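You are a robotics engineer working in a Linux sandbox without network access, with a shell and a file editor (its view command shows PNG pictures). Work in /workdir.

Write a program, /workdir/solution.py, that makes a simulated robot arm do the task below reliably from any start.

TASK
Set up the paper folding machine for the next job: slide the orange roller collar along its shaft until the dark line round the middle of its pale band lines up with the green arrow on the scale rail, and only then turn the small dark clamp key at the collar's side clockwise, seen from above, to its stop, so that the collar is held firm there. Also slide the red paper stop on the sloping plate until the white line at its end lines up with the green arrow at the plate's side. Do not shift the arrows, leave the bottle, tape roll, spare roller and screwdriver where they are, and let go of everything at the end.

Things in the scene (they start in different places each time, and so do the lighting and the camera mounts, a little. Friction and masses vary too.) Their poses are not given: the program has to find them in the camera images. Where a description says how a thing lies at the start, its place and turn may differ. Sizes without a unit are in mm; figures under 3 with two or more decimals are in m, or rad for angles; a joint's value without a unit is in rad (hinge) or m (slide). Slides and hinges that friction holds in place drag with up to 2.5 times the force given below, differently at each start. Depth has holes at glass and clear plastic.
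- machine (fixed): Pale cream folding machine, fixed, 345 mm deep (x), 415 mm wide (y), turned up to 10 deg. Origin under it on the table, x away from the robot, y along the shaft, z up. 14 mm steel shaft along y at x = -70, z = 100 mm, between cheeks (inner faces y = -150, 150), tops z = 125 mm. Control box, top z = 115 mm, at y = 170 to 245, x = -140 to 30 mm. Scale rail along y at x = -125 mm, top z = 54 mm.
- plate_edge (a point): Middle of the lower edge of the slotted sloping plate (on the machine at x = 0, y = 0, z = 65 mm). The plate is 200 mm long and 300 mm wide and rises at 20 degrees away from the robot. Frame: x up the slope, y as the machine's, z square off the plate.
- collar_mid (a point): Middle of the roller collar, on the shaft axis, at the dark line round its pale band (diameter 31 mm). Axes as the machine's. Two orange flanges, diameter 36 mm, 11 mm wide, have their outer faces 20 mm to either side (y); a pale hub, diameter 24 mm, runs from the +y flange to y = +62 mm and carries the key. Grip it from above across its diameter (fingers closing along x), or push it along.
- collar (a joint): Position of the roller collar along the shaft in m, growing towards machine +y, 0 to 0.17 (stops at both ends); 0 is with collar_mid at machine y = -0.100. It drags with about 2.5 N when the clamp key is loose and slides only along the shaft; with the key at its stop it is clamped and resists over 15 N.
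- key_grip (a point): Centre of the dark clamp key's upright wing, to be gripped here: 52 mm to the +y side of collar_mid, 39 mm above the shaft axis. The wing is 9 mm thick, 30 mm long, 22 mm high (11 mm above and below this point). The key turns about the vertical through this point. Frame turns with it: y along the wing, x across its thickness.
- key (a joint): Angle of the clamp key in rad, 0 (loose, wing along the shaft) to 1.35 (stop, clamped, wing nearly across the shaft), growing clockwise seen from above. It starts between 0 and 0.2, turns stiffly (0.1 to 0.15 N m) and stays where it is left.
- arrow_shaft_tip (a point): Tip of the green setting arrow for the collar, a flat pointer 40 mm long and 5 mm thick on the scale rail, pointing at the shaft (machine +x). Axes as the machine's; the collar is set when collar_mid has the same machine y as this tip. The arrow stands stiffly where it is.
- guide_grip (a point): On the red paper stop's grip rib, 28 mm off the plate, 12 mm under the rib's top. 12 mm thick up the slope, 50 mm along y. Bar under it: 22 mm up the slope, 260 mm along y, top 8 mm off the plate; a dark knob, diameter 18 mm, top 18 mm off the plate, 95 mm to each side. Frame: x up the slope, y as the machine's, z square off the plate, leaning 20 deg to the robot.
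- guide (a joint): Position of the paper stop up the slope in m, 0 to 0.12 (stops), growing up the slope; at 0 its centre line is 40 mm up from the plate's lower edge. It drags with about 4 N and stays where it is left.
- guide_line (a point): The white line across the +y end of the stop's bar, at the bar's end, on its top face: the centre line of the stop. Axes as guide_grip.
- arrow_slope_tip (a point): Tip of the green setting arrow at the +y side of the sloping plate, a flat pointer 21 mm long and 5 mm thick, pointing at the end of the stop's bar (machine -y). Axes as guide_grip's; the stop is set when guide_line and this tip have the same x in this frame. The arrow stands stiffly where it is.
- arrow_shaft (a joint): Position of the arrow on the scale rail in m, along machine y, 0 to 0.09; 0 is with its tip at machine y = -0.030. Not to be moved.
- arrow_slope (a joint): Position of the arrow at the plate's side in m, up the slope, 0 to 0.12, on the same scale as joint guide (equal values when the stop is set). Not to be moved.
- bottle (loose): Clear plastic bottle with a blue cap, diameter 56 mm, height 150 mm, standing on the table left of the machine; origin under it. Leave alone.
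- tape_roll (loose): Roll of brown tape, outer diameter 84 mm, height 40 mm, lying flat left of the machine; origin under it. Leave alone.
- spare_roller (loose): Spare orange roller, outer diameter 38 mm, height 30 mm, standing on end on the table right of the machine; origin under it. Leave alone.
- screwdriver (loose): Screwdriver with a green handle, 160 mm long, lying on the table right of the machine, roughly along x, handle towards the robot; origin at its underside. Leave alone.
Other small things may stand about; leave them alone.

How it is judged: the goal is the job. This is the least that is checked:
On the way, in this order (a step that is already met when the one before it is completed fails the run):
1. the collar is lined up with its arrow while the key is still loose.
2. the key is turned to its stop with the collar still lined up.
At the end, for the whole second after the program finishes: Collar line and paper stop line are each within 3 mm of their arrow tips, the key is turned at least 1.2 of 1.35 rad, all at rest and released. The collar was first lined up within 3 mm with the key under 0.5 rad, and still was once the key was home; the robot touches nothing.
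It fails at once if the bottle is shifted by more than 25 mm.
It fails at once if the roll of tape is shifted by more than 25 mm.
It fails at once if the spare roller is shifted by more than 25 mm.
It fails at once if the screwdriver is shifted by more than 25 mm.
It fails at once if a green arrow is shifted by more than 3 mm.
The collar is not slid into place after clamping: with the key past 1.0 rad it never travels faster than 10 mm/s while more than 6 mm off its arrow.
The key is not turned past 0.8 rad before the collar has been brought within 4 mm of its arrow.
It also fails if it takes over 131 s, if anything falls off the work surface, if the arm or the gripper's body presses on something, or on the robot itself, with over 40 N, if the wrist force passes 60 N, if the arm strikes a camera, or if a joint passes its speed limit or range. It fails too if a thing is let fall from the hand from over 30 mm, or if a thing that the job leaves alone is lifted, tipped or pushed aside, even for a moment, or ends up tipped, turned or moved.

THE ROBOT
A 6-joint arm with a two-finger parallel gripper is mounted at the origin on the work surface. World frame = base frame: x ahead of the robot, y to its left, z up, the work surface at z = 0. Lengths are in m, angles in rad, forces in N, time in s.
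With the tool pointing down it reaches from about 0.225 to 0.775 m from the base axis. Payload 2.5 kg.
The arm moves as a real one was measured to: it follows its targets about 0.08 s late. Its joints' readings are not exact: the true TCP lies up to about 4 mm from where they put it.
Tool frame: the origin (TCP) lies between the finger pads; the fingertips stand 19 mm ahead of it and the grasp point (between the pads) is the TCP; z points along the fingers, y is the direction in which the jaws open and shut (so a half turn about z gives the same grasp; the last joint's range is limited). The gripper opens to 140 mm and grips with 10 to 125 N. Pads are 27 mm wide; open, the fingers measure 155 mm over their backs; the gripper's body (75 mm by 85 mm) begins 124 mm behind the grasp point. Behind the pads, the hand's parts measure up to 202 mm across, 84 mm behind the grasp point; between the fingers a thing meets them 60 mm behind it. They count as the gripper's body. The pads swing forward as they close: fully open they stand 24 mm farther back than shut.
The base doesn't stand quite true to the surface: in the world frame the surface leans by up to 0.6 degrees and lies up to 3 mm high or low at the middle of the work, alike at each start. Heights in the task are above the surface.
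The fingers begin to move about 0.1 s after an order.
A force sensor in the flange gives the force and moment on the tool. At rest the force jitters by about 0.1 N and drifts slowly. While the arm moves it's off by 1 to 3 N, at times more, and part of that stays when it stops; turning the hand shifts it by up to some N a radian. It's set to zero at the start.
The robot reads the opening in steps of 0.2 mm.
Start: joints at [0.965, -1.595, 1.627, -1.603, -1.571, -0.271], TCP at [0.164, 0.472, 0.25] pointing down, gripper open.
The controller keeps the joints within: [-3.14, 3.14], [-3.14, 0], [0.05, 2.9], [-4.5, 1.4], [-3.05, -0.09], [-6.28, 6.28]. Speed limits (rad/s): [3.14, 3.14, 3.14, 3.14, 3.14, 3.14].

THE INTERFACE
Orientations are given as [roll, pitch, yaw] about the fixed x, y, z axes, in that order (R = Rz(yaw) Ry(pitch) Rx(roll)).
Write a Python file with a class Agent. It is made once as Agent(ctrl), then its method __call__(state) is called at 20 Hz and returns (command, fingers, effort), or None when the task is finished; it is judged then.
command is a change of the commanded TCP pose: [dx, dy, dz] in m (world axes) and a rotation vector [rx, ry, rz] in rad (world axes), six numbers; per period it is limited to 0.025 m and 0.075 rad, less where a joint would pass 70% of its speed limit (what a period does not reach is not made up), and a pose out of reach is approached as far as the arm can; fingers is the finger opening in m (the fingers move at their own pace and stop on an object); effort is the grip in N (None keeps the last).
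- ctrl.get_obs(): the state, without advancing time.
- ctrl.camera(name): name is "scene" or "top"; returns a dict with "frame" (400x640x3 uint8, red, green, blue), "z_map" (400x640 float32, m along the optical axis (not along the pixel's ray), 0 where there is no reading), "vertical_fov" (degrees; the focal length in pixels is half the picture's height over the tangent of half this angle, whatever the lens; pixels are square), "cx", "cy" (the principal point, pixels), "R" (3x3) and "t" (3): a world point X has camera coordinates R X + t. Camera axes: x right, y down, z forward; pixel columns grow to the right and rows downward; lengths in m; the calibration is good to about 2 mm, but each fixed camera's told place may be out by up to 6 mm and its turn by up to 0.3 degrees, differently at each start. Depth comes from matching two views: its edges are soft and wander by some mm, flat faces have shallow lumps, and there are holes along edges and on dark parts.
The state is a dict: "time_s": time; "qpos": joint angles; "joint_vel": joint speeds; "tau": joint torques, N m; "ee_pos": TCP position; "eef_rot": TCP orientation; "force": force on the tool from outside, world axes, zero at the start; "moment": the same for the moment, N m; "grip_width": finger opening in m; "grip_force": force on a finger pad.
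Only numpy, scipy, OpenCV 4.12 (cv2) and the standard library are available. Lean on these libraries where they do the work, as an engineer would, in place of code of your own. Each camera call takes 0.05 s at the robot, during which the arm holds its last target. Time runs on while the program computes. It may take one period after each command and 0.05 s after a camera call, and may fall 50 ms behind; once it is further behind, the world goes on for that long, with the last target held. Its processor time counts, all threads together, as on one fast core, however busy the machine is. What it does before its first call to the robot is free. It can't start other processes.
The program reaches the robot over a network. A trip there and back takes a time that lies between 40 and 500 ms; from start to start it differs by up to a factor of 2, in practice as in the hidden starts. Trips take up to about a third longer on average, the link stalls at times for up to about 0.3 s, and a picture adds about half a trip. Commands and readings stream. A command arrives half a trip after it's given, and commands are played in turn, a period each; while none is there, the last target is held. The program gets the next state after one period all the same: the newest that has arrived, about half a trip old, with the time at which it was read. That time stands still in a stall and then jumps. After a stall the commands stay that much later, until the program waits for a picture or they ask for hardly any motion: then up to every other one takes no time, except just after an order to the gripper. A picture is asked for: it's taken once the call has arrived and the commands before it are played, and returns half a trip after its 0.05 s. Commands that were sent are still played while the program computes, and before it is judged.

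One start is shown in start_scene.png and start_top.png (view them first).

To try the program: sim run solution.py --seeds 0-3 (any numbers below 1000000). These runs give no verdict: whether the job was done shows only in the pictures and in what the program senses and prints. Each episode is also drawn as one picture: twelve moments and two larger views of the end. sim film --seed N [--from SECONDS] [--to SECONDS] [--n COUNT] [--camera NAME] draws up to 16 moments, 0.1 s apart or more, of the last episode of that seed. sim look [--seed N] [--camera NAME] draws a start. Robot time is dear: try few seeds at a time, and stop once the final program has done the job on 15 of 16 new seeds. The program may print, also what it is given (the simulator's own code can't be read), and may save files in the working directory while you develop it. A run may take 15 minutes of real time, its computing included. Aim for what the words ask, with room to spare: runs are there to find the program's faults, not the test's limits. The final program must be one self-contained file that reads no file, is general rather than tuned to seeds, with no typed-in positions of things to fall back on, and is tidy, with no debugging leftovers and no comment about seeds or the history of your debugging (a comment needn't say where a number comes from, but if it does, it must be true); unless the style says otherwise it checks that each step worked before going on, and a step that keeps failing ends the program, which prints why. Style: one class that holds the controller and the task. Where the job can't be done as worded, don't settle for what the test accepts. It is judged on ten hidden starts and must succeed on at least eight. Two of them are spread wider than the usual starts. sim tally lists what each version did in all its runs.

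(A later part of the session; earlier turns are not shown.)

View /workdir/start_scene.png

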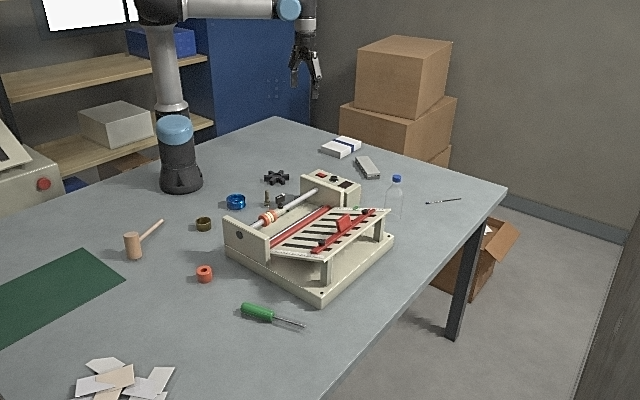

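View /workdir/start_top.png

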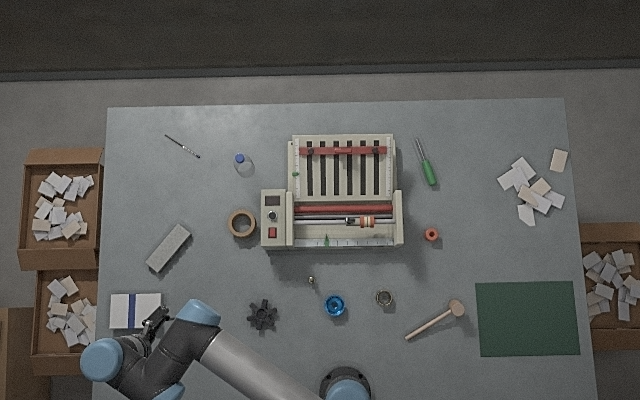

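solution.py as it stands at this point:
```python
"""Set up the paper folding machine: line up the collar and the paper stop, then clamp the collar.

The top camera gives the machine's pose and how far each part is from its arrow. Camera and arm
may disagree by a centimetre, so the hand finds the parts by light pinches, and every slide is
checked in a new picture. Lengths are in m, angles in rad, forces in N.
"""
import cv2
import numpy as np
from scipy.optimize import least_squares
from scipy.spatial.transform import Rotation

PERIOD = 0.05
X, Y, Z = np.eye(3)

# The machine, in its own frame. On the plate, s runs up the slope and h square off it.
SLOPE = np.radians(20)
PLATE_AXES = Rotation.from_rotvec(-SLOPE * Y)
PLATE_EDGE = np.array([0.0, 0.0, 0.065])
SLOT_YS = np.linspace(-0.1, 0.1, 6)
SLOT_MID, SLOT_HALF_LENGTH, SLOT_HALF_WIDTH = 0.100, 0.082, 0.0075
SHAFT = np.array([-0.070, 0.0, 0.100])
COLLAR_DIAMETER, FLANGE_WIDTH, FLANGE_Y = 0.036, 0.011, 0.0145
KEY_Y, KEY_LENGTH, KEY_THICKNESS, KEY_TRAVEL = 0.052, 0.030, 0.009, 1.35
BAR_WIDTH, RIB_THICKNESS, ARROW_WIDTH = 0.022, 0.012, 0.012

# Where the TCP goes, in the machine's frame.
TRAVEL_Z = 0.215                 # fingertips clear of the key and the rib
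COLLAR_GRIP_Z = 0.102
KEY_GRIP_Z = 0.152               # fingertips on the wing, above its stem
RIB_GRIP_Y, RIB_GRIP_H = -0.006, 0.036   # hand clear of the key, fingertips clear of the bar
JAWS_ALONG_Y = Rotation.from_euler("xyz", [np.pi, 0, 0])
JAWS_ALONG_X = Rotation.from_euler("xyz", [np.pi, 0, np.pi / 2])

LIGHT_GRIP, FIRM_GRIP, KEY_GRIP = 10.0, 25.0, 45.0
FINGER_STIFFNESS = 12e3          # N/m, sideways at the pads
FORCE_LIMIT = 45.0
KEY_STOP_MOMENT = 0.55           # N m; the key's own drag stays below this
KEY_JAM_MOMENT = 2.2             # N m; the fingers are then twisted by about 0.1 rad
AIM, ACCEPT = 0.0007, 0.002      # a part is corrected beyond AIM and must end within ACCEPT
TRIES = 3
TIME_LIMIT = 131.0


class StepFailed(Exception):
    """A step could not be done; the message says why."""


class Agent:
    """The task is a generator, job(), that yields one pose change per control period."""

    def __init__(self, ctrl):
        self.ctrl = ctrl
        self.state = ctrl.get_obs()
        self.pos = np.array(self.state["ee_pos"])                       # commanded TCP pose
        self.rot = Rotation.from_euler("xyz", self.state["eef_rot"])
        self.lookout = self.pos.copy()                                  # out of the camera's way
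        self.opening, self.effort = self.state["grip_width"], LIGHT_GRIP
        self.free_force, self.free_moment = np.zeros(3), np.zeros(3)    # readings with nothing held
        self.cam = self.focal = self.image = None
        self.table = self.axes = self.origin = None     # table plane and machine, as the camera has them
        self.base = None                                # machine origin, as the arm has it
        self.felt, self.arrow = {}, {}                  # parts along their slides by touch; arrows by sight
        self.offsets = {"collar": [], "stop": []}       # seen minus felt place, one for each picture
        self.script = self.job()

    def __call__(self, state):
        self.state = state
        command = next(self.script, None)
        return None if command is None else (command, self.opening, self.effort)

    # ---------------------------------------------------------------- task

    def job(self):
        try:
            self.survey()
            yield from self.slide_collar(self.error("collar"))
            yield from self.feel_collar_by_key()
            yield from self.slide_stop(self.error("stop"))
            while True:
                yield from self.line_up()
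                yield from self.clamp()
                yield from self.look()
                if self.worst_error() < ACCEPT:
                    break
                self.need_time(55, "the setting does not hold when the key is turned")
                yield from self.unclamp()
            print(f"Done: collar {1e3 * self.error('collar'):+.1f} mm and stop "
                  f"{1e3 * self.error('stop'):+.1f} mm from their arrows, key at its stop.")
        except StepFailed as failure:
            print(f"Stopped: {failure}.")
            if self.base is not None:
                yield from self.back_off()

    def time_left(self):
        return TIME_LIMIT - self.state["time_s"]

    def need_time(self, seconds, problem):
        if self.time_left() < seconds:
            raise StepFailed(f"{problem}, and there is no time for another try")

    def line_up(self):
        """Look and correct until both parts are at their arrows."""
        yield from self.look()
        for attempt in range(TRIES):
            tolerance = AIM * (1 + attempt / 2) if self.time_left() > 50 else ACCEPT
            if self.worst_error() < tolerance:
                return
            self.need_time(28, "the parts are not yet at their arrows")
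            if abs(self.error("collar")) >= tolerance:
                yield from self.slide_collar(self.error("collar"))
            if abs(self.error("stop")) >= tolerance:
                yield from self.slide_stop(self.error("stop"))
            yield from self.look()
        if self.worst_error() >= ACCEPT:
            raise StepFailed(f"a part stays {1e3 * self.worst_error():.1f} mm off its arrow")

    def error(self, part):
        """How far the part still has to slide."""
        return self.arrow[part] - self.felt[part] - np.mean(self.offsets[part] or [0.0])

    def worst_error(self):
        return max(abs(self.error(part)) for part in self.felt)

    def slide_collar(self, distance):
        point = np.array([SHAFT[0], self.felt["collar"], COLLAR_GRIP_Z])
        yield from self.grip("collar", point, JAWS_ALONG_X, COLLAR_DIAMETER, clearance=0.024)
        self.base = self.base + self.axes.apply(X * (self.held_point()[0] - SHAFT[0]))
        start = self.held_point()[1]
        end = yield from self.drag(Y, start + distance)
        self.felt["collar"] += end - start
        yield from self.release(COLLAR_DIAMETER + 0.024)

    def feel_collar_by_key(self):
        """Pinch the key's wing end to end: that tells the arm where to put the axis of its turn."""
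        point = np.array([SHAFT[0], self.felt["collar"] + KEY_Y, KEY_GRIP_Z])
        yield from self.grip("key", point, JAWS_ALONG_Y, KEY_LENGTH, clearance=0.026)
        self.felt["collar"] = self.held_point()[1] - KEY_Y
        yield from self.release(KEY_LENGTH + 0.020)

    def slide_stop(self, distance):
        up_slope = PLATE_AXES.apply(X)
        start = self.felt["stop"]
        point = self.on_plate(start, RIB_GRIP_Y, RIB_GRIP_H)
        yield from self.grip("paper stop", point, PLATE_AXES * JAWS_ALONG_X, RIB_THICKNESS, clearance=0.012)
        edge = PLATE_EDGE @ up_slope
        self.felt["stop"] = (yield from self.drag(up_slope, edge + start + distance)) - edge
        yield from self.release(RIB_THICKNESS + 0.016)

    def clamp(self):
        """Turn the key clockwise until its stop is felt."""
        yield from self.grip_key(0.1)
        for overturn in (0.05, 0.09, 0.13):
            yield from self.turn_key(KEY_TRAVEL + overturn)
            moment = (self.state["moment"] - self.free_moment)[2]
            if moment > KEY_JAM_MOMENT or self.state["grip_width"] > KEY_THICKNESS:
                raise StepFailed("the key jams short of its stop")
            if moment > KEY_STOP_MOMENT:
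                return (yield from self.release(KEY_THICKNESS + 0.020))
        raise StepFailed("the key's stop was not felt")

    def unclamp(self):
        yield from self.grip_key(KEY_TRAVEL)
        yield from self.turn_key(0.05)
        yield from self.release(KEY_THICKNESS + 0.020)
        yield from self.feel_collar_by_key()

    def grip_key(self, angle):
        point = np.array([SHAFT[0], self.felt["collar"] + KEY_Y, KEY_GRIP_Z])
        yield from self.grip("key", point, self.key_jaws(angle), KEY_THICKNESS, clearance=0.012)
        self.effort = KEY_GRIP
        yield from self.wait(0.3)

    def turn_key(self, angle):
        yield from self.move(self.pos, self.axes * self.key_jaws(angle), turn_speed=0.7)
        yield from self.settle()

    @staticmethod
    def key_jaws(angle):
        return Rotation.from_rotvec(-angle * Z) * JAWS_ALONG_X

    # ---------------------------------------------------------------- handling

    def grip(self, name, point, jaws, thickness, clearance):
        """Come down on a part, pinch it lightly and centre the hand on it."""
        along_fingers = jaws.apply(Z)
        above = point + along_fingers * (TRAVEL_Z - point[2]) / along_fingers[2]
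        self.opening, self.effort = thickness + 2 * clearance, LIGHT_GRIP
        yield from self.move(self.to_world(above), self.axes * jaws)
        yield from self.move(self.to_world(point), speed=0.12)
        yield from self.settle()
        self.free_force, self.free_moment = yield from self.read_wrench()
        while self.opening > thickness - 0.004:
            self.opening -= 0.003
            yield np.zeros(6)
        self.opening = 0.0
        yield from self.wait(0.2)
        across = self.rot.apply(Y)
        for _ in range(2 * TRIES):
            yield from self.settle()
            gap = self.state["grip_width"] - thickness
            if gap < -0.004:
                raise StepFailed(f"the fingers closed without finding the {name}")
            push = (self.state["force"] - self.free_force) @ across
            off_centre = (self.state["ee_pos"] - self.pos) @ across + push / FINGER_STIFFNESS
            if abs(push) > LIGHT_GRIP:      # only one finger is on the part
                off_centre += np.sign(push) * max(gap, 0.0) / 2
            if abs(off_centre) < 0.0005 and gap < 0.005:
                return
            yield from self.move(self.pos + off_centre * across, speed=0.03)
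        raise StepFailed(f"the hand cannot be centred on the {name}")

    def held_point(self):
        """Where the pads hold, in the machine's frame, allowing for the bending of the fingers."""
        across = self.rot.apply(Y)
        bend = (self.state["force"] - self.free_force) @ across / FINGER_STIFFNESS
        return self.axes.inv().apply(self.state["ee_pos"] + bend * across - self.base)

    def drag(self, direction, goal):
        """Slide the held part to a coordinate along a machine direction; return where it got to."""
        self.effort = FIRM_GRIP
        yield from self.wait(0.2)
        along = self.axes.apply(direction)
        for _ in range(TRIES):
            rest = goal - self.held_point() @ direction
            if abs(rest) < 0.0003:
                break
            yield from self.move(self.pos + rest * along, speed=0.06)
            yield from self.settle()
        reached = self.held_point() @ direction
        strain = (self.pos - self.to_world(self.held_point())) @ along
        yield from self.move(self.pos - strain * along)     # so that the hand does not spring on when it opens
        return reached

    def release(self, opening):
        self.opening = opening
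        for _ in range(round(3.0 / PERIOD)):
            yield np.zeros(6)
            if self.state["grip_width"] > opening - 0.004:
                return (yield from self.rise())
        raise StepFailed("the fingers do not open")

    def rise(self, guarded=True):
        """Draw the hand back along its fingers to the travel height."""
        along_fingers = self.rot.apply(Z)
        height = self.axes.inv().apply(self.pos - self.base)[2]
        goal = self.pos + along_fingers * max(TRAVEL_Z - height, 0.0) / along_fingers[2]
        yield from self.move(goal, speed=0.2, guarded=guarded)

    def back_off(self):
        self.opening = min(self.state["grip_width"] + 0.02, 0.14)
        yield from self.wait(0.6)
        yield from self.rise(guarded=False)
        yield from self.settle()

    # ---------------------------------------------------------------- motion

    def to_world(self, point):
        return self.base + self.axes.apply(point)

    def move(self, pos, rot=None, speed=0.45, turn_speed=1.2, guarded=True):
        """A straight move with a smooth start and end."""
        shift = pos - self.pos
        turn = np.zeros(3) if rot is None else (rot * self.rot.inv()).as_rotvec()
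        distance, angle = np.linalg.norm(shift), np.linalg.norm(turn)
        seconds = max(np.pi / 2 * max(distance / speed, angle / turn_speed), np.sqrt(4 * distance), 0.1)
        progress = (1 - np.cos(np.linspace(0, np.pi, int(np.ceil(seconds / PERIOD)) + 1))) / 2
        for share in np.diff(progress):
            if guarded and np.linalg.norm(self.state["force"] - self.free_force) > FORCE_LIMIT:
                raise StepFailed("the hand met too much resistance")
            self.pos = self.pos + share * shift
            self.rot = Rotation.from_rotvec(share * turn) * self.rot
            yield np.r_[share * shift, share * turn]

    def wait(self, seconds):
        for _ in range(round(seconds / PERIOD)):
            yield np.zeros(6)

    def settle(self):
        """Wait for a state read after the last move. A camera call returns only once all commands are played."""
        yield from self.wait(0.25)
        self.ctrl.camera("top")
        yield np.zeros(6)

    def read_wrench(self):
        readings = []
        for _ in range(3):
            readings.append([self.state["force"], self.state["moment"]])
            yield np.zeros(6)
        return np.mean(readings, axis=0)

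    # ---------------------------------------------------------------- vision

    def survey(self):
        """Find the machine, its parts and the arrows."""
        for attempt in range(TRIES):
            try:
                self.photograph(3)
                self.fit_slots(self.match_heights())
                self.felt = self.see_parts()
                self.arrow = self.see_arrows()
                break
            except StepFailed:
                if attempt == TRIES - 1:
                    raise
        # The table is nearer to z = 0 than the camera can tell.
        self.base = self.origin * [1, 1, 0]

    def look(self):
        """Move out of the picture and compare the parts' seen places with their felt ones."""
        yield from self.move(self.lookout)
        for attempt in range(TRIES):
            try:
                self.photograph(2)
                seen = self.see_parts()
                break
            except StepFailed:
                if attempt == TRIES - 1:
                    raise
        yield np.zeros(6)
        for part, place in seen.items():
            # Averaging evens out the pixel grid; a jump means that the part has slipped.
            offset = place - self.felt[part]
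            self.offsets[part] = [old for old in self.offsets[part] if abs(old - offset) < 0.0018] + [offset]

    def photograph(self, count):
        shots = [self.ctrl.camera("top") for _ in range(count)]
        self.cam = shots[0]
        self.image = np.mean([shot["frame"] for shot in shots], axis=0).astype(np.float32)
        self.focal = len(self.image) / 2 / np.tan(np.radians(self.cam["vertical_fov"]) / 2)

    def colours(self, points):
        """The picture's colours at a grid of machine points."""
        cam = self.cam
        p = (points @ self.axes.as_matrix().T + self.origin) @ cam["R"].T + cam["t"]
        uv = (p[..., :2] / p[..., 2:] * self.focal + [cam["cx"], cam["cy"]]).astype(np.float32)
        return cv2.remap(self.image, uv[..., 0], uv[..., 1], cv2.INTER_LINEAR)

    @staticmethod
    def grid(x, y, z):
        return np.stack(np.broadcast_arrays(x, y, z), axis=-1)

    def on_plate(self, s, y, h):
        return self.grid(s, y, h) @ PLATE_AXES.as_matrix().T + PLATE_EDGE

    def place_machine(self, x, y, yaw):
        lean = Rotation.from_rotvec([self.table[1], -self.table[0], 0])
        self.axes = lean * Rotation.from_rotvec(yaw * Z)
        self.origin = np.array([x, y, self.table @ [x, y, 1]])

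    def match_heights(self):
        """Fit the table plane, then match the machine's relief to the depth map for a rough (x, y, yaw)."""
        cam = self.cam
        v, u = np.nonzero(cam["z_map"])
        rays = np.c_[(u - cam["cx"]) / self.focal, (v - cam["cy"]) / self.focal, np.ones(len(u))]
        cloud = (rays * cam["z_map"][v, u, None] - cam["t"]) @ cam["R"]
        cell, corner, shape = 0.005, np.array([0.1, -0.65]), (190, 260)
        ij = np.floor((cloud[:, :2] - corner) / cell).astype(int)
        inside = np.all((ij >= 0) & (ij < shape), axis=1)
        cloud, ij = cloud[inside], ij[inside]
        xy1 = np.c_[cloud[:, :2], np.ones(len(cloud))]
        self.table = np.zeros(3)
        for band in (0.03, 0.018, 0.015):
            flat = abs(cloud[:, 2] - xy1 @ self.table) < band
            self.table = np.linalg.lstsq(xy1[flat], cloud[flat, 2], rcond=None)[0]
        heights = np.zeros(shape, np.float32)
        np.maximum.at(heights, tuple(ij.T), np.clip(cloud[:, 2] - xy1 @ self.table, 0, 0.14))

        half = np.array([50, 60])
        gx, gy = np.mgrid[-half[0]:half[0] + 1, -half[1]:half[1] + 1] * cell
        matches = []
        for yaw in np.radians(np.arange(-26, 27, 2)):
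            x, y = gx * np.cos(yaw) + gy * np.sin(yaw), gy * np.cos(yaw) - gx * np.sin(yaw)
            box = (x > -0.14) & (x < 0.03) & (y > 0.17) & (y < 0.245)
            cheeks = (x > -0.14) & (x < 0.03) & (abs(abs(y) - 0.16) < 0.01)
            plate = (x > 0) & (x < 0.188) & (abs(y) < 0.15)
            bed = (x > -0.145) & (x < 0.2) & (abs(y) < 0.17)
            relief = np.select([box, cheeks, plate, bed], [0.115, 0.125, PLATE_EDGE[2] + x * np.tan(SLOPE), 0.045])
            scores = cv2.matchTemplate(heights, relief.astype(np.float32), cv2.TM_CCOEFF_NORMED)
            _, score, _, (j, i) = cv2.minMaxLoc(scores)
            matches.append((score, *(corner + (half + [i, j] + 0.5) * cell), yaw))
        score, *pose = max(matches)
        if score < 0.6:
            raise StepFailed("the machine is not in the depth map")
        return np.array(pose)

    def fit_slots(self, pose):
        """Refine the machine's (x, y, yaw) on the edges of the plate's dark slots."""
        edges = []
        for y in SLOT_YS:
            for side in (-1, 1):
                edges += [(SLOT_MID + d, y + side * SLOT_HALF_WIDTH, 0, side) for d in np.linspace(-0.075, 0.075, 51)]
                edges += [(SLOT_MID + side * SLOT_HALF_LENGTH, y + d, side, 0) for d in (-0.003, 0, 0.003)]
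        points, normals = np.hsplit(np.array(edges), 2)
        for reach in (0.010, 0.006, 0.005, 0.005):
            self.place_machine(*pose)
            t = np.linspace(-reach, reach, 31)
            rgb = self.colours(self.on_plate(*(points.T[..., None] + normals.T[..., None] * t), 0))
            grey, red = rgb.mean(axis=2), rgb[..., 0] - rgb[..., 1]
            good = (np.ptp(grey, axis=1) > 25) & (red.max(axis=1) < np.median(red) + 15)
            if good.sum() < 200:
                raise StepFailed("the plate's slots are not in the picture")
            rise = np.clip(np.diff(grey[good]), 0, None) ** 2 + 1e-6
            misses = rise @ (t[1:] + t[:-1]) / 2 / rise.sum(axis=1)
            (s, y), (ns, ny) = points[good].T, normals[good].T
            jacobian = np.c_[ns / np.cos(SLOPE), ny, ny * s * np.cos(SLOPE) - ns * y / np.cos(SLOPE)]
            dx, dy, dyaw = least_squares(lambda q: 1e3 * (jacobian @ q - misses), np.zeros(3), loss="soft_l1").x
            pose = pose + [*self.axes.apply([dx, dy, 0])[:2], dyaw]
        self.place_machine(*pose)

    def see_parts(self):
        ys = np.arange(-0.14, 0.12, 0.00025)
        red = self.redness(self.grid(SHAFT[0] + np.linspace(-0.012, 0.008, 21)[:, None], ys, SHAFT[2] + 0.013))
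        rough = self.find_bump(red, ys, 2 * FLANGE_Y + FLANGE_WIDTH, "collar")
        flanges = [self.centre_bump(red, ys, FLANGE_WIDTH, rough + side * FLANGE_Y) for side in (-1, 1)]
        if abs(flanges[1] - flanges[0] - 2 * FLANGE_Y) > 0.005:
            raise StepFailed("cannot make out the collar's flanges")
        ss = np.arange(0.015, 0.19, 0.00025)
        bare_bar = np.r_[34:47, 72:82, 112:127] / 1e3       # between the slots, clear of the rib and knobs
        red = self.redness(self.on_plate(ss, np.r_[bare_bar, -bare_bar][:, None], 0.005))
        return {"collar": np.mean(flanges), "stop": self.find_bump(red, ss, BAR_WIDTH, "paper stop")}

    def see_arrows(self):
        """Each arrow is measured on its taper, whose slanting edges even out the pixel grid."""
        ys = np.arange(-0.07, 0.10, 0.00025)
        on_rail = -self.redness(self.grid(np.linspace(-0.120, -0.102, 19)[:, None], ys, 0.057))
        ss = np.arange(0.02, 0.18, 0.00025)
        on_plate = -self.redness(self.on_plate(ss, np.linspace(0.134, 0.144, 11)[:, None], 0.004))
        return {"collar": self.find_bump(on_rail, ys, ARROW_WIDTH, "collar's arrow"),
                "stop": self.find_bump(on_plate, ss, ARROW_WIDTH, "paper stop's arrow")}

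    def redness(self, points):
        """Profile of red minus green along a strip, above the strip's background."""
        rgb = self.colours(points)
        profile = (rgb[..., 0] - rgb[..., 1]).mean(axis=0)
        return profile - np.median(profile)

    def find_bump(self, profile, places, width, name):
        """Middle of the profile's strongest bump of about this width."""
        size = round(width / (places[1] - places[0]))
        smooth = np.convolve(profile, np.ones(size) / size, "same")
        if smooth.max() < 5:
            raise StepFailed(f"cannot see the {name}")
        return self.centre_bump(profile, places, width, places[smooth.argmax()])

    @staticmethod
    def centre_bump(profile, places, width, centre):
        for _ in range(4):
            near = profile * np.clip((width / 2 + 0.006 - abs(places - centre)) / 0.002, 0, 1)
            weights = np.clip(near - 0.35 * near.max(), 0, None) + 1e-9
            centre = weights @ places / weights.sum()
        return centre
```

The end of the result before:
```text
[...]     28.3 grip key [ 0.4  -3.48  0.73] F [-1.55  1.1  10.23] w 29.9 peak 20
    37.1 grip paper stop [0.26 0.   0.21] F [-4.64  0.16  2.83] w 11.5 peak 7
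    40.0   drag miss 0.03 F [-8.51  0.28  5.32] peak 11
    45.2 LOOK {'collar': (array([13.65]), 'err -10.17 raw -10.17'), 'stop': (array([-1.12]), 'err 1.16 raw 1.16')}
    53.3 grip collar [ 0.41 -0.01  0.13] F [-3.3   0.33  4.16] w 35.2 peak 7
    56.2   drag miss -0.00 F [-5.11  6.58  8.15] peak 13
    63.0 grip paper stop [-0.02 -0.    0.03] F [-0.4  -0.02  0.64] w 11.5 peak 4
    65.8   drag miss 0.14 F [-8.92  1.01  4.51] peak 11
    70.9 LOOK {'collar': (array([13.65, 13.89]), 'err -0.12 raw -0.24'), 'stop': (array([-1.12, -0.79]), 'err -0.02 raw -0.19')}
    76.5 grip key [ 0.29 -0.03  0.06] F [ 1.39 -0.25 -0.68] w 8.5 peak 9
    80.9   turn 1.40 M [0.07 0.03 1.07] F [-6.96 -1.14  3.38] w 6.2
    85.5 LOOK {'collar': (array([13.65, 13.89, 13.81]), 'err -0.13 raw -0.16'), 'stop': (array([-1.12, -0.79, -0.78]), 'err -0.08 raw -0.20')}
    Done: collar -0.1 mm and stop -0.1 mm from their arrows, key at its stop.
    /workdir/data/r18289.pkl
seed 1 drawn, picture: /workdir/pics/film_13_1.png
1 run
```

```bash
cd /workdir; python3 - <<'E'
s=open('solution.py').read()
def rep(a,b):
    global s
    assert s.count(a)==1,a
    s=s.replace(a,b)
rep("np.pi / 2 * max(distance / speed, angle / turn_speed)","np.pi / 2 * (distance / speed + angle / turn_speed)")
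rep("turn_speed=1.2","turn_speed=1.5")
rep('''    def grip(self, name, point, jaws, thickness, clearance):
''','''    def grip(self, name, point, jaws, thickness, clearance):
        """Take hold of a part; if that fails, try once more with the fingers wider apart."""
        try:
            yield from self.pinch(name, point, jaws, thickness, clearance)
        except StepFailed as failure:
            print(f"Trying again: {failure}.")
            yield from self.back_off()
            yield from self.pinch(name, point, jaws, thickness, clearance + 0.008)

    def pinch(self, name, point, jaws, thickness, clearance):
''')
rep('''        self.free_force, self.free_moment = yield from self.read_wrench()
''','''        if np.linalg.norm(self.state["ee_pos"] - self.pos) > 0.0015:
            raise StepFailed(f"the hand is held up on its way to the {name}")
        self.free_force, self.free_moment = yield from self.read_wrench()
''')
open('solution.py','w').write(s)
E
sim run solution.py --seeds 100-107
```

```text
seed 100: ran (71.62 s, 0.07 s of it while the program computed)
  peaks (forces smoothed over 0.04 s; joint_speed as a share of its limit): {'wrist_N': 9.6, 'joint_speed': 0.45}
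  printed:
    Done: collar +0.4 mm and stop -0.5 mm from their arrows, key at its stop.
seed 101: ran (61.07 s, 0.07 s of it while the program computed)
  peaks (forces smoothed over 0.04 s; joint_speed as a share of its limit): {'wrist_N': 24.74, 'joint_speed': 0.47}
  printed:
    Done: collar -0.1 mm and stop -0.5 mm from their arrows, key at its stop.
seed 102: ran (67.06 s, 0.07 s of it while the program computed)
  peaks (forces smoothed over 0.04 s; joint_speed as a share of its limit): {'wrist_N': 24.7, 'joint_speed': 0.45}
  printed:
    Done: collar -0.2 mm and stop -0.5 mm from their arrows, key at its stop.
seed 103: ran (70.52 s, 0.06 s of it while the program computed)
  peaks (forces smoothed over 0.04 s; joint_speed as a share of its limit): {'wrist_N': 24.5, 'joint_speed': 0.47}
  printed:
    Done: collar -0.1 mm and stop -0.2 mm from their arrows, key at its stop.
seed 104: ran (65.93 s, 0.07 s of it while the program computed)
  peaks (forces smoothed over 0.04 s; joint_speed as a share of its limit): {'wrist_N': 23.49, 'joint_speed': 0.45}
  printed:
    Done: collar -0.1 mm and stop +0.0 mm from their arrows, key at its stop.
seed 105: ran (75.78 s, 0.05 s of it while the program computed)
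  peaks (forces smoothed over 0.04 s; joint_speed as a share of its limit): {'wrist_N': 24.21, 'joint_speed': 0.45}
  printed:
    Done: collar -0.2 mm and stop -0.7 mm from their arrows, key at its stop.
seed 106: ran (82.54 s, 0.06 s of it while the program computed)
  peaks (forces smoothed over 0.04 s; joint_speed as a share of its limit): {'wrist_N': 23.24, 'joint_speed': 0.45}
  printed:
    Done: collar +0.3 mm and stop +0.1 mm from their arrows, key at its stop.
seed 107: ran (78.29 s, 0.06 s of it while the program computed)
  peaks (forces smoothed over 0.04 s; joint_speed as a share of its limit): {'wrist_N': 24.85, 'joint_speed': 0.47}
  printed:
    Done: collar +0.2 mm and stop -0.5 mm from their arrows, key at its stop.
seed 100 drawn, picture: /workdir/pics/film_21_100.png
seed 101 drawn, picture: /workdir/pics/film_21_101.png
seed 102 drawn, picture: /workdir/pics/film_21_102.png
seed 103 drawn, picture: /workdir/pics/film_21_103.png
seed 104 drawn, picture: /workdir/pics/film_21_104.png
seed 105 drawn, picture: /workdir/pics/film_21_105.png
seed 106 drawn, picture: /workdir/pics/film_21_106.png
seed 107 drawn, picture: /workdir/pics/film_21_107.png
8 run
```

```bash
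cd /workdir; sim run solution.py --seeds 108-115; cat > ends.py <<'E'
import glob,cv2,numpy as np
for name,rng in(('a.png',range(100,108)),('b.png',range(108,116))):
    T=[]
    for s in rng:
        im=cv2.imread(sorted(glob.glob('pics/film_*_%d.png'%s))[-1])[675:,:600]
        c=cv2.resize(im[100:300,170:430],None,fx=2,fy=2,interpolation=cv2.INTER_CUBIC)
        cv2.putText(c,str(s),(5,20),0,.7,(0,255,255),2);T.append(c)
    T.append(T[0]*0)
    cv2.imwrite(name,np.vstack([np.hstack(T[i:i+3]) for i in(0,3,6)]))
E
python3 ends.py; sim tally
```

View /workdir/a.png

View /workdir/b.png

```text
seed 108: ran (72.0 s, 0.07 s of it while the program computed)
  peaks (forces smoothed over 0.04 s; joint_speed as a share of its limit): {'wrist_N': 12.36, 'joint_speed': 0.45}
  printed:
    Done: collar +0.1 mm and stop -0.3 mm from their arrows, key at its stop.
seed 109: ran (77.38 s, 0.1 s of it while the program computed)
  peaks (forces smoothed over 0.04 s; joint_speed as a share of its limit): {'wrist_N': 12.01, 'joint_speed': 0.45}
  printed:
    Done: collar +0.2 mm and stop -0.2 mm from their arrows, key at its stop.
seed 110: ran (75.28 s, 0.07 s of it while the program computed)
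  peaks (forces smoothed over 0.04 s; joint_speed as a share of its limit): {'wrist_N': 23.9, 'joint_speed': 0.45}
  printed:
    Done: collar -0.2 mm and stop +0.1 mm from their arrows, key at its stop.
seed 111: ran (76.83 s, 0.07 s of it while the program computed)
  peaks (forces smoothed over 0.04 s; joint_speed as a share of its limit): {'wrist_N': 8.63, 'joint_speed': 0.48}
  printed:
    Done: collar +0.2 mm and stop +0.4 mm from their arrows, key at its stop.
seed 112: ran (71.33 s, 0.05 s of it while the program computed)
  peaks (forces smoothed over 0.04 s; joint_speed as a share of its limit): {'wrist_N': 23.86, 'joint_speed': 0.45}
  printed:
    Done: collar -0.1 mm and stop -0.2 mm from their arrows, key at its stop.
seed 113: ran (78.53 s, 0.09 s of it while the program computed)
  peaks (forces smoothed over 0.04 s; joint_speed as a share of its limit): {'wrist_N': 23.99, 'joint_speed': 0.5}
  printed:
    Done: collar -0.4 mm and stop +0.1 mm from their arrows, key at its stop.
seed 114: ran (80.24 s, 0.07 s of it while the program computed)
  peaks (forces smoothed over 0.04 s; joint_speed as a share of its limit): {'wrist_N': 14.95, 'joint_speed': 0.45}
  printed:
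    Done: collar +0.2 mm and stop -0.2 mm from their arrows, key at its stop.
seed 115: ran (70.58 s, 0.05 s of it while the program computed)
  peaks (forces smoothed over 0.04 s; joint_speed as a share of its limit): {'wrist_N': 24.13, 'joint_speed': 0.45}
  printed:
    Done: collar -0.5 mm and stop -0.1 mm from their arrows, key at its stop.
seed 108 drawn, picture: /workdir/pics/film_29_108.png
seed 109 drawn, picture: /workdir/pics/film_29_109.png
seed 110 drawn, picture: /workdir/pics/film_29_110.png
seed 111 drawn, picture: /workdir/pics/film_29_111.png
seed 112 drawn, picture: /workdir/pics/film_29_112.png
seed 113 drawn, picture: /workdir/pics/film_29_113.png
seed 114 drawn, picture: /workdir/pics/film_29_114.png
seed 115 drawn, picture: /workdir/pics/film_29_115.png
8 run
version 1, grab.py: 4 runs, on seeds 0-3; peak wrist force 0 N, highest fall 0 mm, largest shift of a thing to be left alone 0 mm
version 2, e1.py: 1 runs, on seeds 1; peak wrist force 24 N, highest fall 0 mm, largest shift of a thing to be left alone 0 mm
version 3, dev.py: 6 runs, on seeds 0-5; peak wrist force 25 N, highest fall 0 mm, largest shift of a thing to be left alone 0 mm
version 4, st1.py: 1 runs, on seeds 5; peak wrist force 12 N, highest fall 0 mm, largest shift of a thing to be left alone 0 mm
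version 5, st2.py: 1 runs, on seeds 1; peak wrist force 25 N, highest fall 0 mm, largest shift of a thing to be left alone 0 mm
version 6, solution.py as it stands: 16 runs, on seeds 100-115; peak wrist force 25 N, highest fall 0 mm, largest shift of a thing to be left alone 0 mm
```

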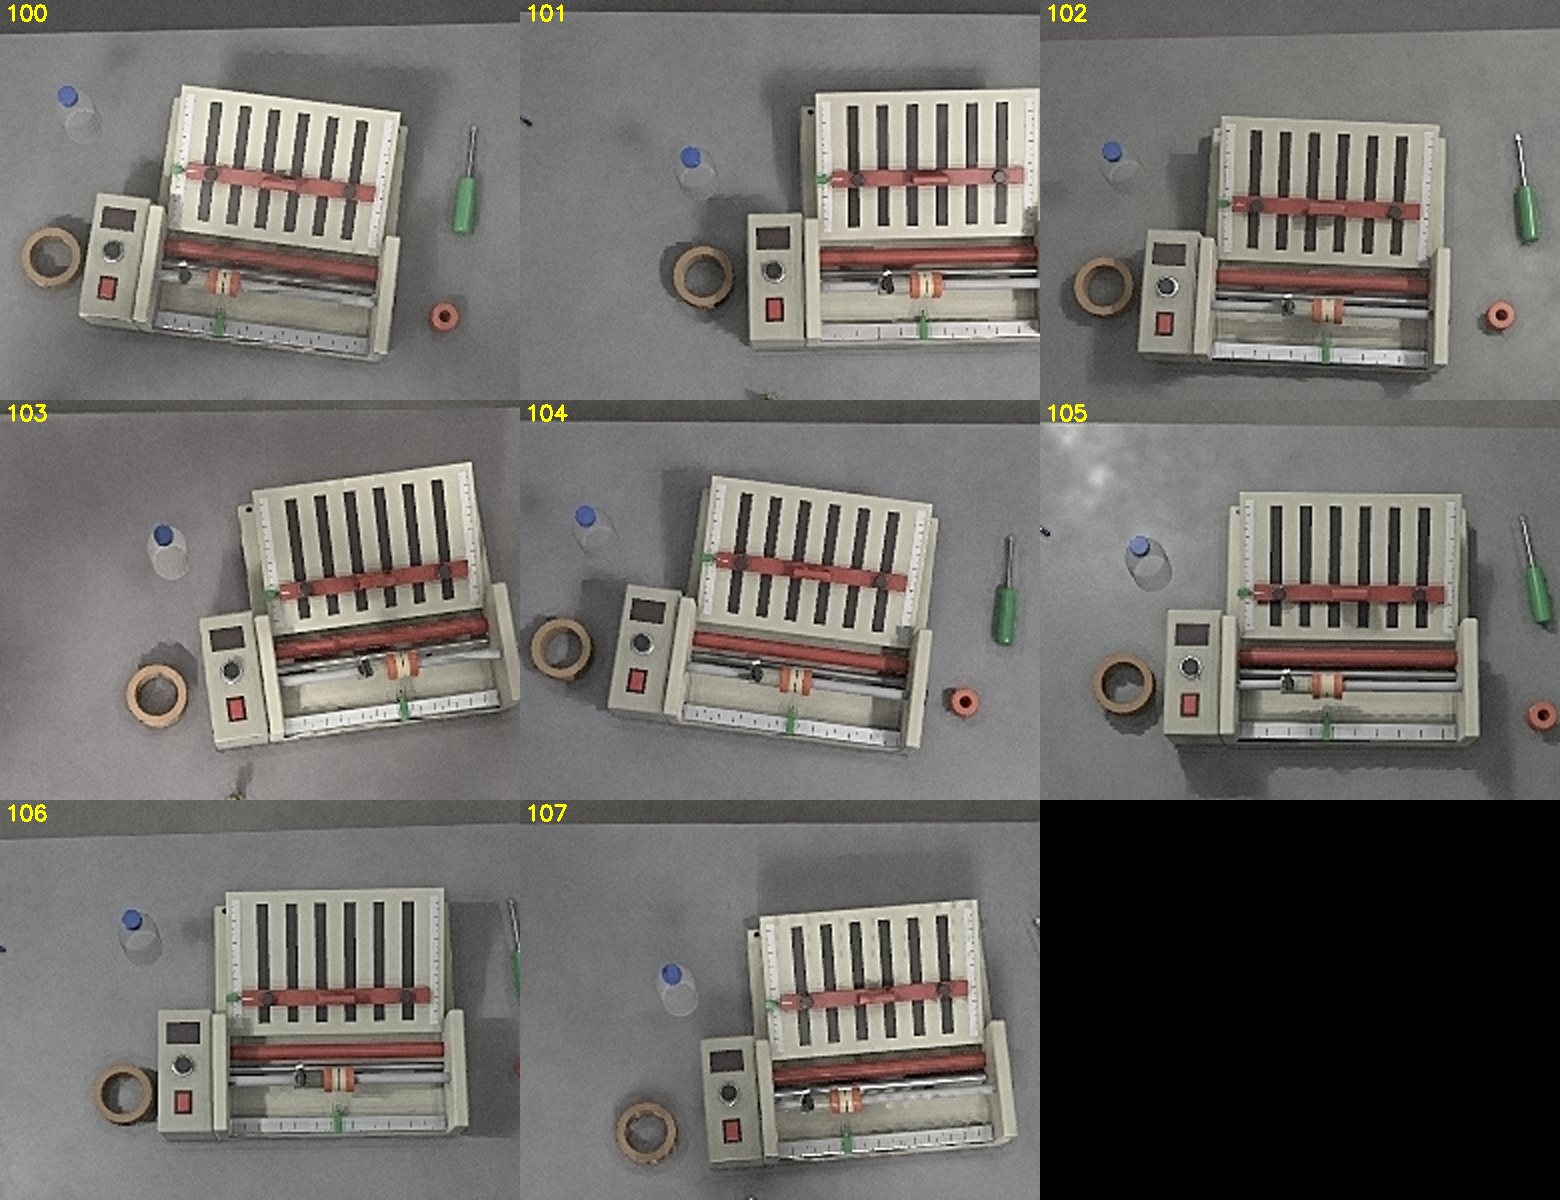

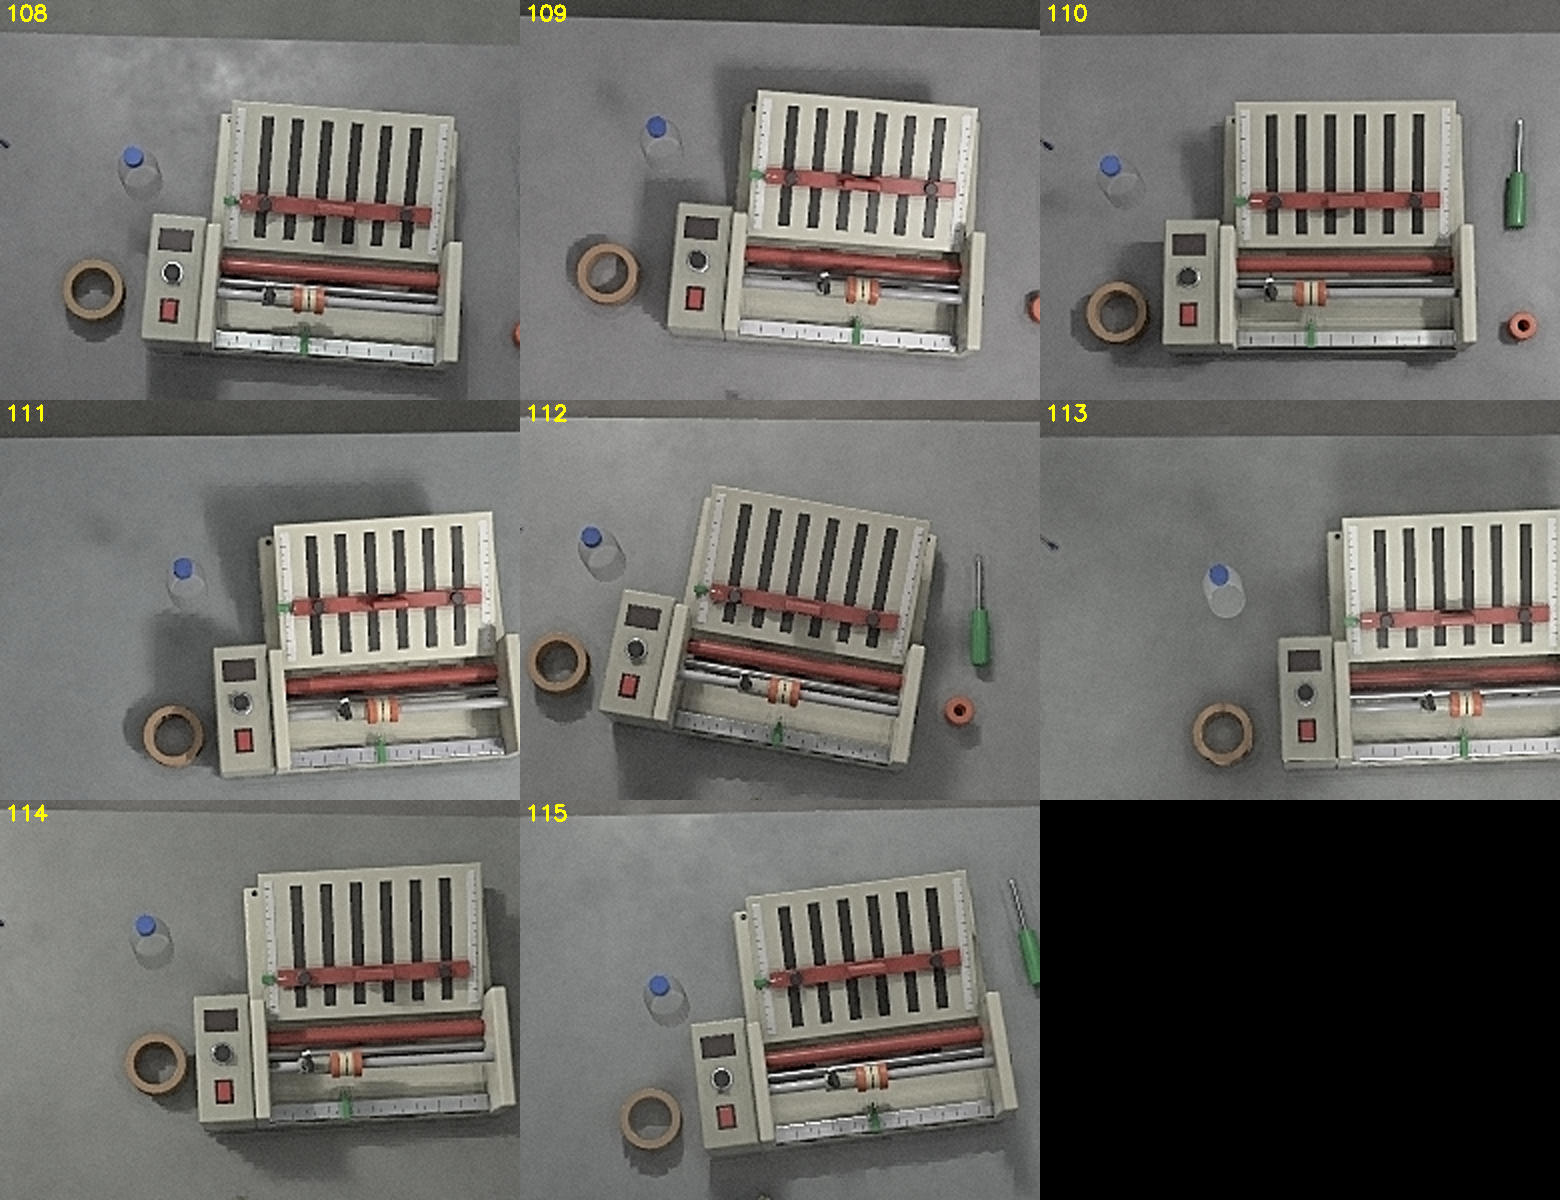

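```bash
cd /workdir; sed -n 1,260p solution.py; grep -nE "seed|open\(|debug|TODO" solution.py; mkdir -p dev && mv base0.py dev.py e1.py ends.py fin.py grab.py p0.py p1.py pk.py pl.py st1.py st2.py syn.py t1.py v*.py out.txt a.png b.png data dev/; ls
```

```text
"""Set up the paper folding machine: line up the collar and the paper stop, then clamp the collar.

The top camera gives the machine's pose and how far each part is from its arrow. Camera and arm
may disagree by a centimetre, so the hand finds the parts by light pinches, and every slide is
checked in a new picture. Lengths are in m, angles in rad, forces in N.
"""
import cv2
import numpy as np
from scipy.optimize import least_squares
from scipy.spatial.transform import Rotation

PERIOD = 0.05
X, Y, Z = np.eye(3)

# The machine, in its own frame. On the plate, s runs up the slope and h square off it.
SLOPE = np.radians(20)
PLATE_AXES = Rotation.from_rotvec(-SLOPE * Y)
PLATE_EDGE = np.array([0.0, 0.0, 0.065])
SLOT_YS = np.linspace(-0.1, 0.1, 6)
SLOT_MID, SLOT_HALF_LENGTH, SLOT_HALF_WIDTH = 0.100, 0.082, 0.0075
SHAFT = np.array([-0.070, 0.0, 0.100])
COLLAR_DIAMETER, FLANGE_WIDTH, FLANGE_Y = 0.036, 0.011, 0.0145
KEY_Y, KEY_LENGTH, KEY_THICKNESS, KEY_TRAVEL = 0.052, 0.030, 0.009, 1.35
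BAR_WIDTH, RIB_THICKNESS, ARROW_WIDTH = 0.022, 0.012, 0.012

# Where the TCP goes, in the machine's frame.
TRAVEL_Z = 0.215                 # fingertips clear of the key and the rib
COLLAR_GRIP_Z = 0.102
KEY_GRIP_Z = 0.152               # fingertips on the wing, above its stem
RIB_GRIP_Y, RIB_GRIP_H = -0.006, 0.036   # hand clear of the key, fingertips clear of the bar
JAWS_ALONG_Y = Rotation.from_euler("xyz", [np.pi, 0, 0])
JAWS_ALONG_X = Rotation.from_euler("xyz", [np.pi, 0, np.pi / 2])

LIGHT_GRIP, FIRM_GRIP, KEY_GRIP = 10.0, 25.0, 45.0
FINGER_STIFFNESS = 12e3          # N/m, sideways at the pads
FORCE_LIMIT = 45.0
KEY_STOP_MOMENT = 0.55           # N m; the key's own drag stays below this
KEY_JAM_MOMENT = 2.2             # N m; the fingers are then twisted by about 0.1 rad
AIM, ACCEPT = 0.0007, 0.002      # a part is corrected beyond AIM and must end within ACCEPT
TRIES = 3
TIME_LIMIT = 131.0


class StepFailed(Exception):
    """A step could not be done; the message says why."""


class Agent:
    """The task is a generator, job(), that yields one pose change per control period."""

    def __init__(self, ctrl):
        self.ctrl = ctrl
        self.state = ctrl.get_obs()
        self.pos = np.array(self.state["ee_pos"])                       # commanded TCP pose
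        self.rot = Rotation.from_euler("xyz", self.state["eef_rot"])
        self.lookout = self.pos.copy()                                  # out of the camera's way
        self.opening, self.effort = self.state["grip_width"], LIGHT_GRIP
        self.free_force, self.free_moment = np.zeros(3), np.zeros(3)    # readings with nothing held
        self.cam = self.focal = self.image = None
        self.table = self.axes = self.origin = None     # table plane and machine, as the camera has them
        self.base = None                                # machine origin, as the arm has it
        self.felt, self.arrow = {}, {}                  # parts along their slides by touch; arrows by sight
        self.offsets = {"collar": [], "stop": []}       # seen minus felt place, one for each picture
        self.script = self.job()

    def __call__(self, state):
        self.state = state
        command = next(self.script, None)
        return None if command is None else (command, self.opening, self.effort)

    # ---------------------------------------------------------------- task

    def job(self):
        try:
            self.survey()
            yield from self.slide_collar(self.error("collar"))
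            yield from self.feel_collar_by_key()
            yield from self.slide_stop(self.error("stop"))
            while True:
                yield from self.line_up()
                yield from self.clamp()
                yield from self.look()
                if self.worst_error() < ACCEPT:
                    break
                self.need_time(55, "the setting does not hold when the key is turned")
                yield from self.unclamp()
            print(f"Done: collar {1e3 * self.error('collar'):+.1f} mm and stop "
                  f"{1e3 * self.error('stop'):+.1f} mm from their arrows, key at its stop.")
        except StepFailed as failure:
            print(f"Stopped: {failure}.")
            if self.base is not None:
                yield from self.back_off()

    def time_left(self):
        return TIME_LIMIT - self.state["time_s"]

    def need_time(self, seconds, problem):
        if self.time_left() < seconds:
            raise StepFailed(f"{problem}, and there is no time for another try")

    def line_up(self):
        """Look and correct until both parts are at their arrows."""
        yield from self.look()
        for attempt in range(TRIES):
            tolerance = AIM * (1 + attempt / 2) if self.time_left() > 50 else ACCEPT
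            if self.worst_error() < tolerance:
                return
            self.need_time(28, "the parts are not yet at their arrows")
            if abs(self.error("collar")) >= tolerance:
                yield from self.slide_collar(self.error("collar"))
            if abs(self.error("stop")) >= tolerance:
                yield from self.slide_stop(self.error("stop"))
            yield from self.look()
        if self.worst_error() >= ACCEPT:
            raise StepFailed(f"a part stays {1e3 * self.worst_error():.1f} mm off its arrow")

    def error(self, part):
        """How far the part still has to slide."""
        return self.arrow[part] - self.felt[part] - np.mean(self.offsets[part] or [0.0])

    def worst_error(self):
        return max(abs(self.error(part)) for part in self.felt)

    def slide_collar(self, distance):
        point = np.array([SHAFT[0], self.felt["collar"], COLLAR_GRIP_Z])
        yield from self.grip("collar", point, JAWS_ALONG_X, COLLAR_DIAMETER, clearance=0.024)
        self.base = self.base + self.axes.apply(X * (self.held_point()[0] - SHAFT[0]))
        start = self.held_point()[1]
        end = yield from self.drag(Y, start + distance)
        self.felt["collar"] += end - start
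        yield from self.release(COLLAR_DIAMETER + 0.024)

    def feel_collar_by_key(self):
        """Pinch the key's wing end to end: that tells the arm where to put the axis of its turn."""
        point = np.array([SHAFT[0], self.felt["collar"] + KEY_Y, KEY_GRIP_Z])
        yield from self.grip("key", point, JAWS_ALONG_Y, KEY_LENGTH, clearance=0.026)
        self.felt["collar"] = self.held_point()[1] - KEY_Y
        yield from self.release(KEY_LENGTH + 0.020)

    def slide_stop(self, distance):
        up_slope = PLATE_AXES.apply(X)
        start = self.felt["stop"]
        point = self.on_plate(start, RIB_GRIP_Y, RIB_GRIP_H)
        yield from self.grip("paper stop", point, PLATE_AXES * JAWS_ALONG_X, RIB_THICKNESS, clearance=0.012)
        edge = PLATE_EDGE @ up_slope
        self.felt["stop"] = (yield from self.drag(up_slope, edge + start + distance)) - edge
        yield from self.release(RIB_THICKNESS + 0.016)

    def clamp(self):
        """Turn the key clockwise until its stop is felt."""
        yield from self.grip_key(0.1)
        for overturn in (0.05, 0.09, 0.13):
            yield from self.turn_key(KEY_TRAVEL + overturn)
            moment = (self.state["moment"] - self.free_moment)[2]
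            if moment > KEY_JAM_MOMENT or self.state["grip_width"] > KEY_THICKNESS:
                raise StepFailed("the key jams short of its stop")
            if moment > KEY_STOP_MOMENT:
                return (yield from self.release(KEY_THICKNESS + 0.020))
        raise StepFailed("the key's stop was not felt")

    def unclamp(self):
        yield from self.grip_key(KEY_TRAVEL)
        yield from self.turn_key(0.05)
        yield from self.release(KEY_THICKNESS + 0.020)
        yield from self.feel_collar_by_key()

    def grip_key(self, angle):
        point = np.array([SHAFT[0], self.felt["collar"] + KEY_Y, KEY_GRIP_Z])
        yield from self.grip("key", point, self.key_jaws(angle), KEY_THICKNESS, clearance=0.012)
        self.effort = KEY_GRIP
        yield from self.wait(0.3)

    def turn_key(self, angle):
        yield from self.move(self.pos, self.axes * self.key_jaws(angle), turn_speed=0.7)
        yield from self.settle()

    @staticmethod
    def key_jaws(angle):
        return Rotation.from_rotvec(-angle * Z) * JAWS_ALONG_X

    # ---------------------------------------------------------------- handling

    def grip(self, name, point, jaws, thickness, clearance):
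        """Take hold of a part; if that fails, try once more with the fingers wider apart."""
        try:
            yield from self.pinch(name, point, jaws, thickness, clearance)
        except StepFailed as failure:
            print(f"Trying again: {failure}.")
            yield from self.back_off()
            yield from self.pinch(name, point, jaws, thickness, clearance + 0.008)

    def pinch(self, name, point, jaws, thickness, clearance):
        """Come down on a part, pinch it lightly and centre the hand on it."""
        along_fingers = jaws.apply(Z)
        above = point + along_fingers * (TRAVEL_Z - point[2]) / along_fingers[2]
        self.opening, self.effort = thickness + 2 * clearance, LIGHT_GRIP
        yield from self.move(self.to_world(above), self.axes * jaws)
        yield from self.move(self.to_world(point), speed=0.12)
        yield from self.settle()
        if np.linalg.norm(self.state["ee_pos"] - self.pos) > 0.0015:
            raise StepFailed(f"the hand is held up on its way to the {name}")
        self.free_force, self.free_moment = yield from self.read_wrench()
        while self.opening > thickness - 0.004:
            self.opening -= 0.003
            yield np.zeros(6)
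        self.opening = 0.0
        yield from self.wait(0.2)
        across = self.rot.apply(Y)
        for _ in range(2 * TRIES):
            yield from self.settle()
            gap = self.state["grip_width"] - thickness
            if gap < -0.004:
                raise StepFailed(f"the fingers closed without finding the {name}")
            push = (self.state["force"] - self.free_force) @ across
            off_centre = (self.state["ee_pos"] - self.pos) @ across + push / FINGER_STIFFNESS
            if abs(push) > LIGHT_GRIP:      # only one finger is on the part
                off_centre += np.sign(push) * max(gap, 0.0) / 2
            if abs(off_centre) < 0.0005 and gap < 0.005:
                return
            yield from self.move(self.pos + off_centre * across, speed=0.03)
        raise StepFailed(f"the hand cannot be centred on the {name}")

    def held_point(self):
        """Where the pads hold, in the machine's frame, allowing for the bending of the fingers."""
        across = self.rot.apply(Y)
        bend = (self.state["force"] - self.free_force) @ across / FINGER_STIFFNESS
        return self.axes.inv().apply(self.state["ee_pos"] + bend * across - self.base)

    def drag(self, direction, goal):
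        """Slide the held part to a coordinate along a machine direction; return where it got to."""
        self.effort = FIRM_GRIP
        yield from self.wait(0.2)
        along = self.axes.apply(direction)
        for _ in range(TRIES):
            rest = goal - self.held_point() @ direction
            if abs(rest) < 0.0003:
                break
            yield from self.move(self.pos + rest * along, speed=0.06)
            yield from self.settle()
        reached = self.held_point() @ direction
        strain = (self.pos - self.to_world(self.held_point())) @ along
        yield from self.move(self.pos - strain * along)     # so that the hand does not spring on when it opens
        return reached

    def release(self, opening):
        self.opening = opening
        for _ in range(round(3.0 / PERIOD)):
            yield np.zeros(6)
            if self.state["grip_width"] > opening - 0.004:
                return (yield from self.rise())
        raise StepFailed("the fingers do not open")

    def rise(self, guarded=True):
        """Draw the hand back along its fingers to the travel height."""
        along_fingers = self.rot.apply(Z)
        height = self.axes.inv().apply(self.pos - self.base)[2]
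        goal = self.pos + along_fingers * max(TRAVEL_Z - height, 0.0) / along_fingers[2]
        yield from self.move(goal, speed=0.2, guarded=guarded)

    def back_off(self):
dev
pics
solution.py
start_scene.png
start_top.png
```

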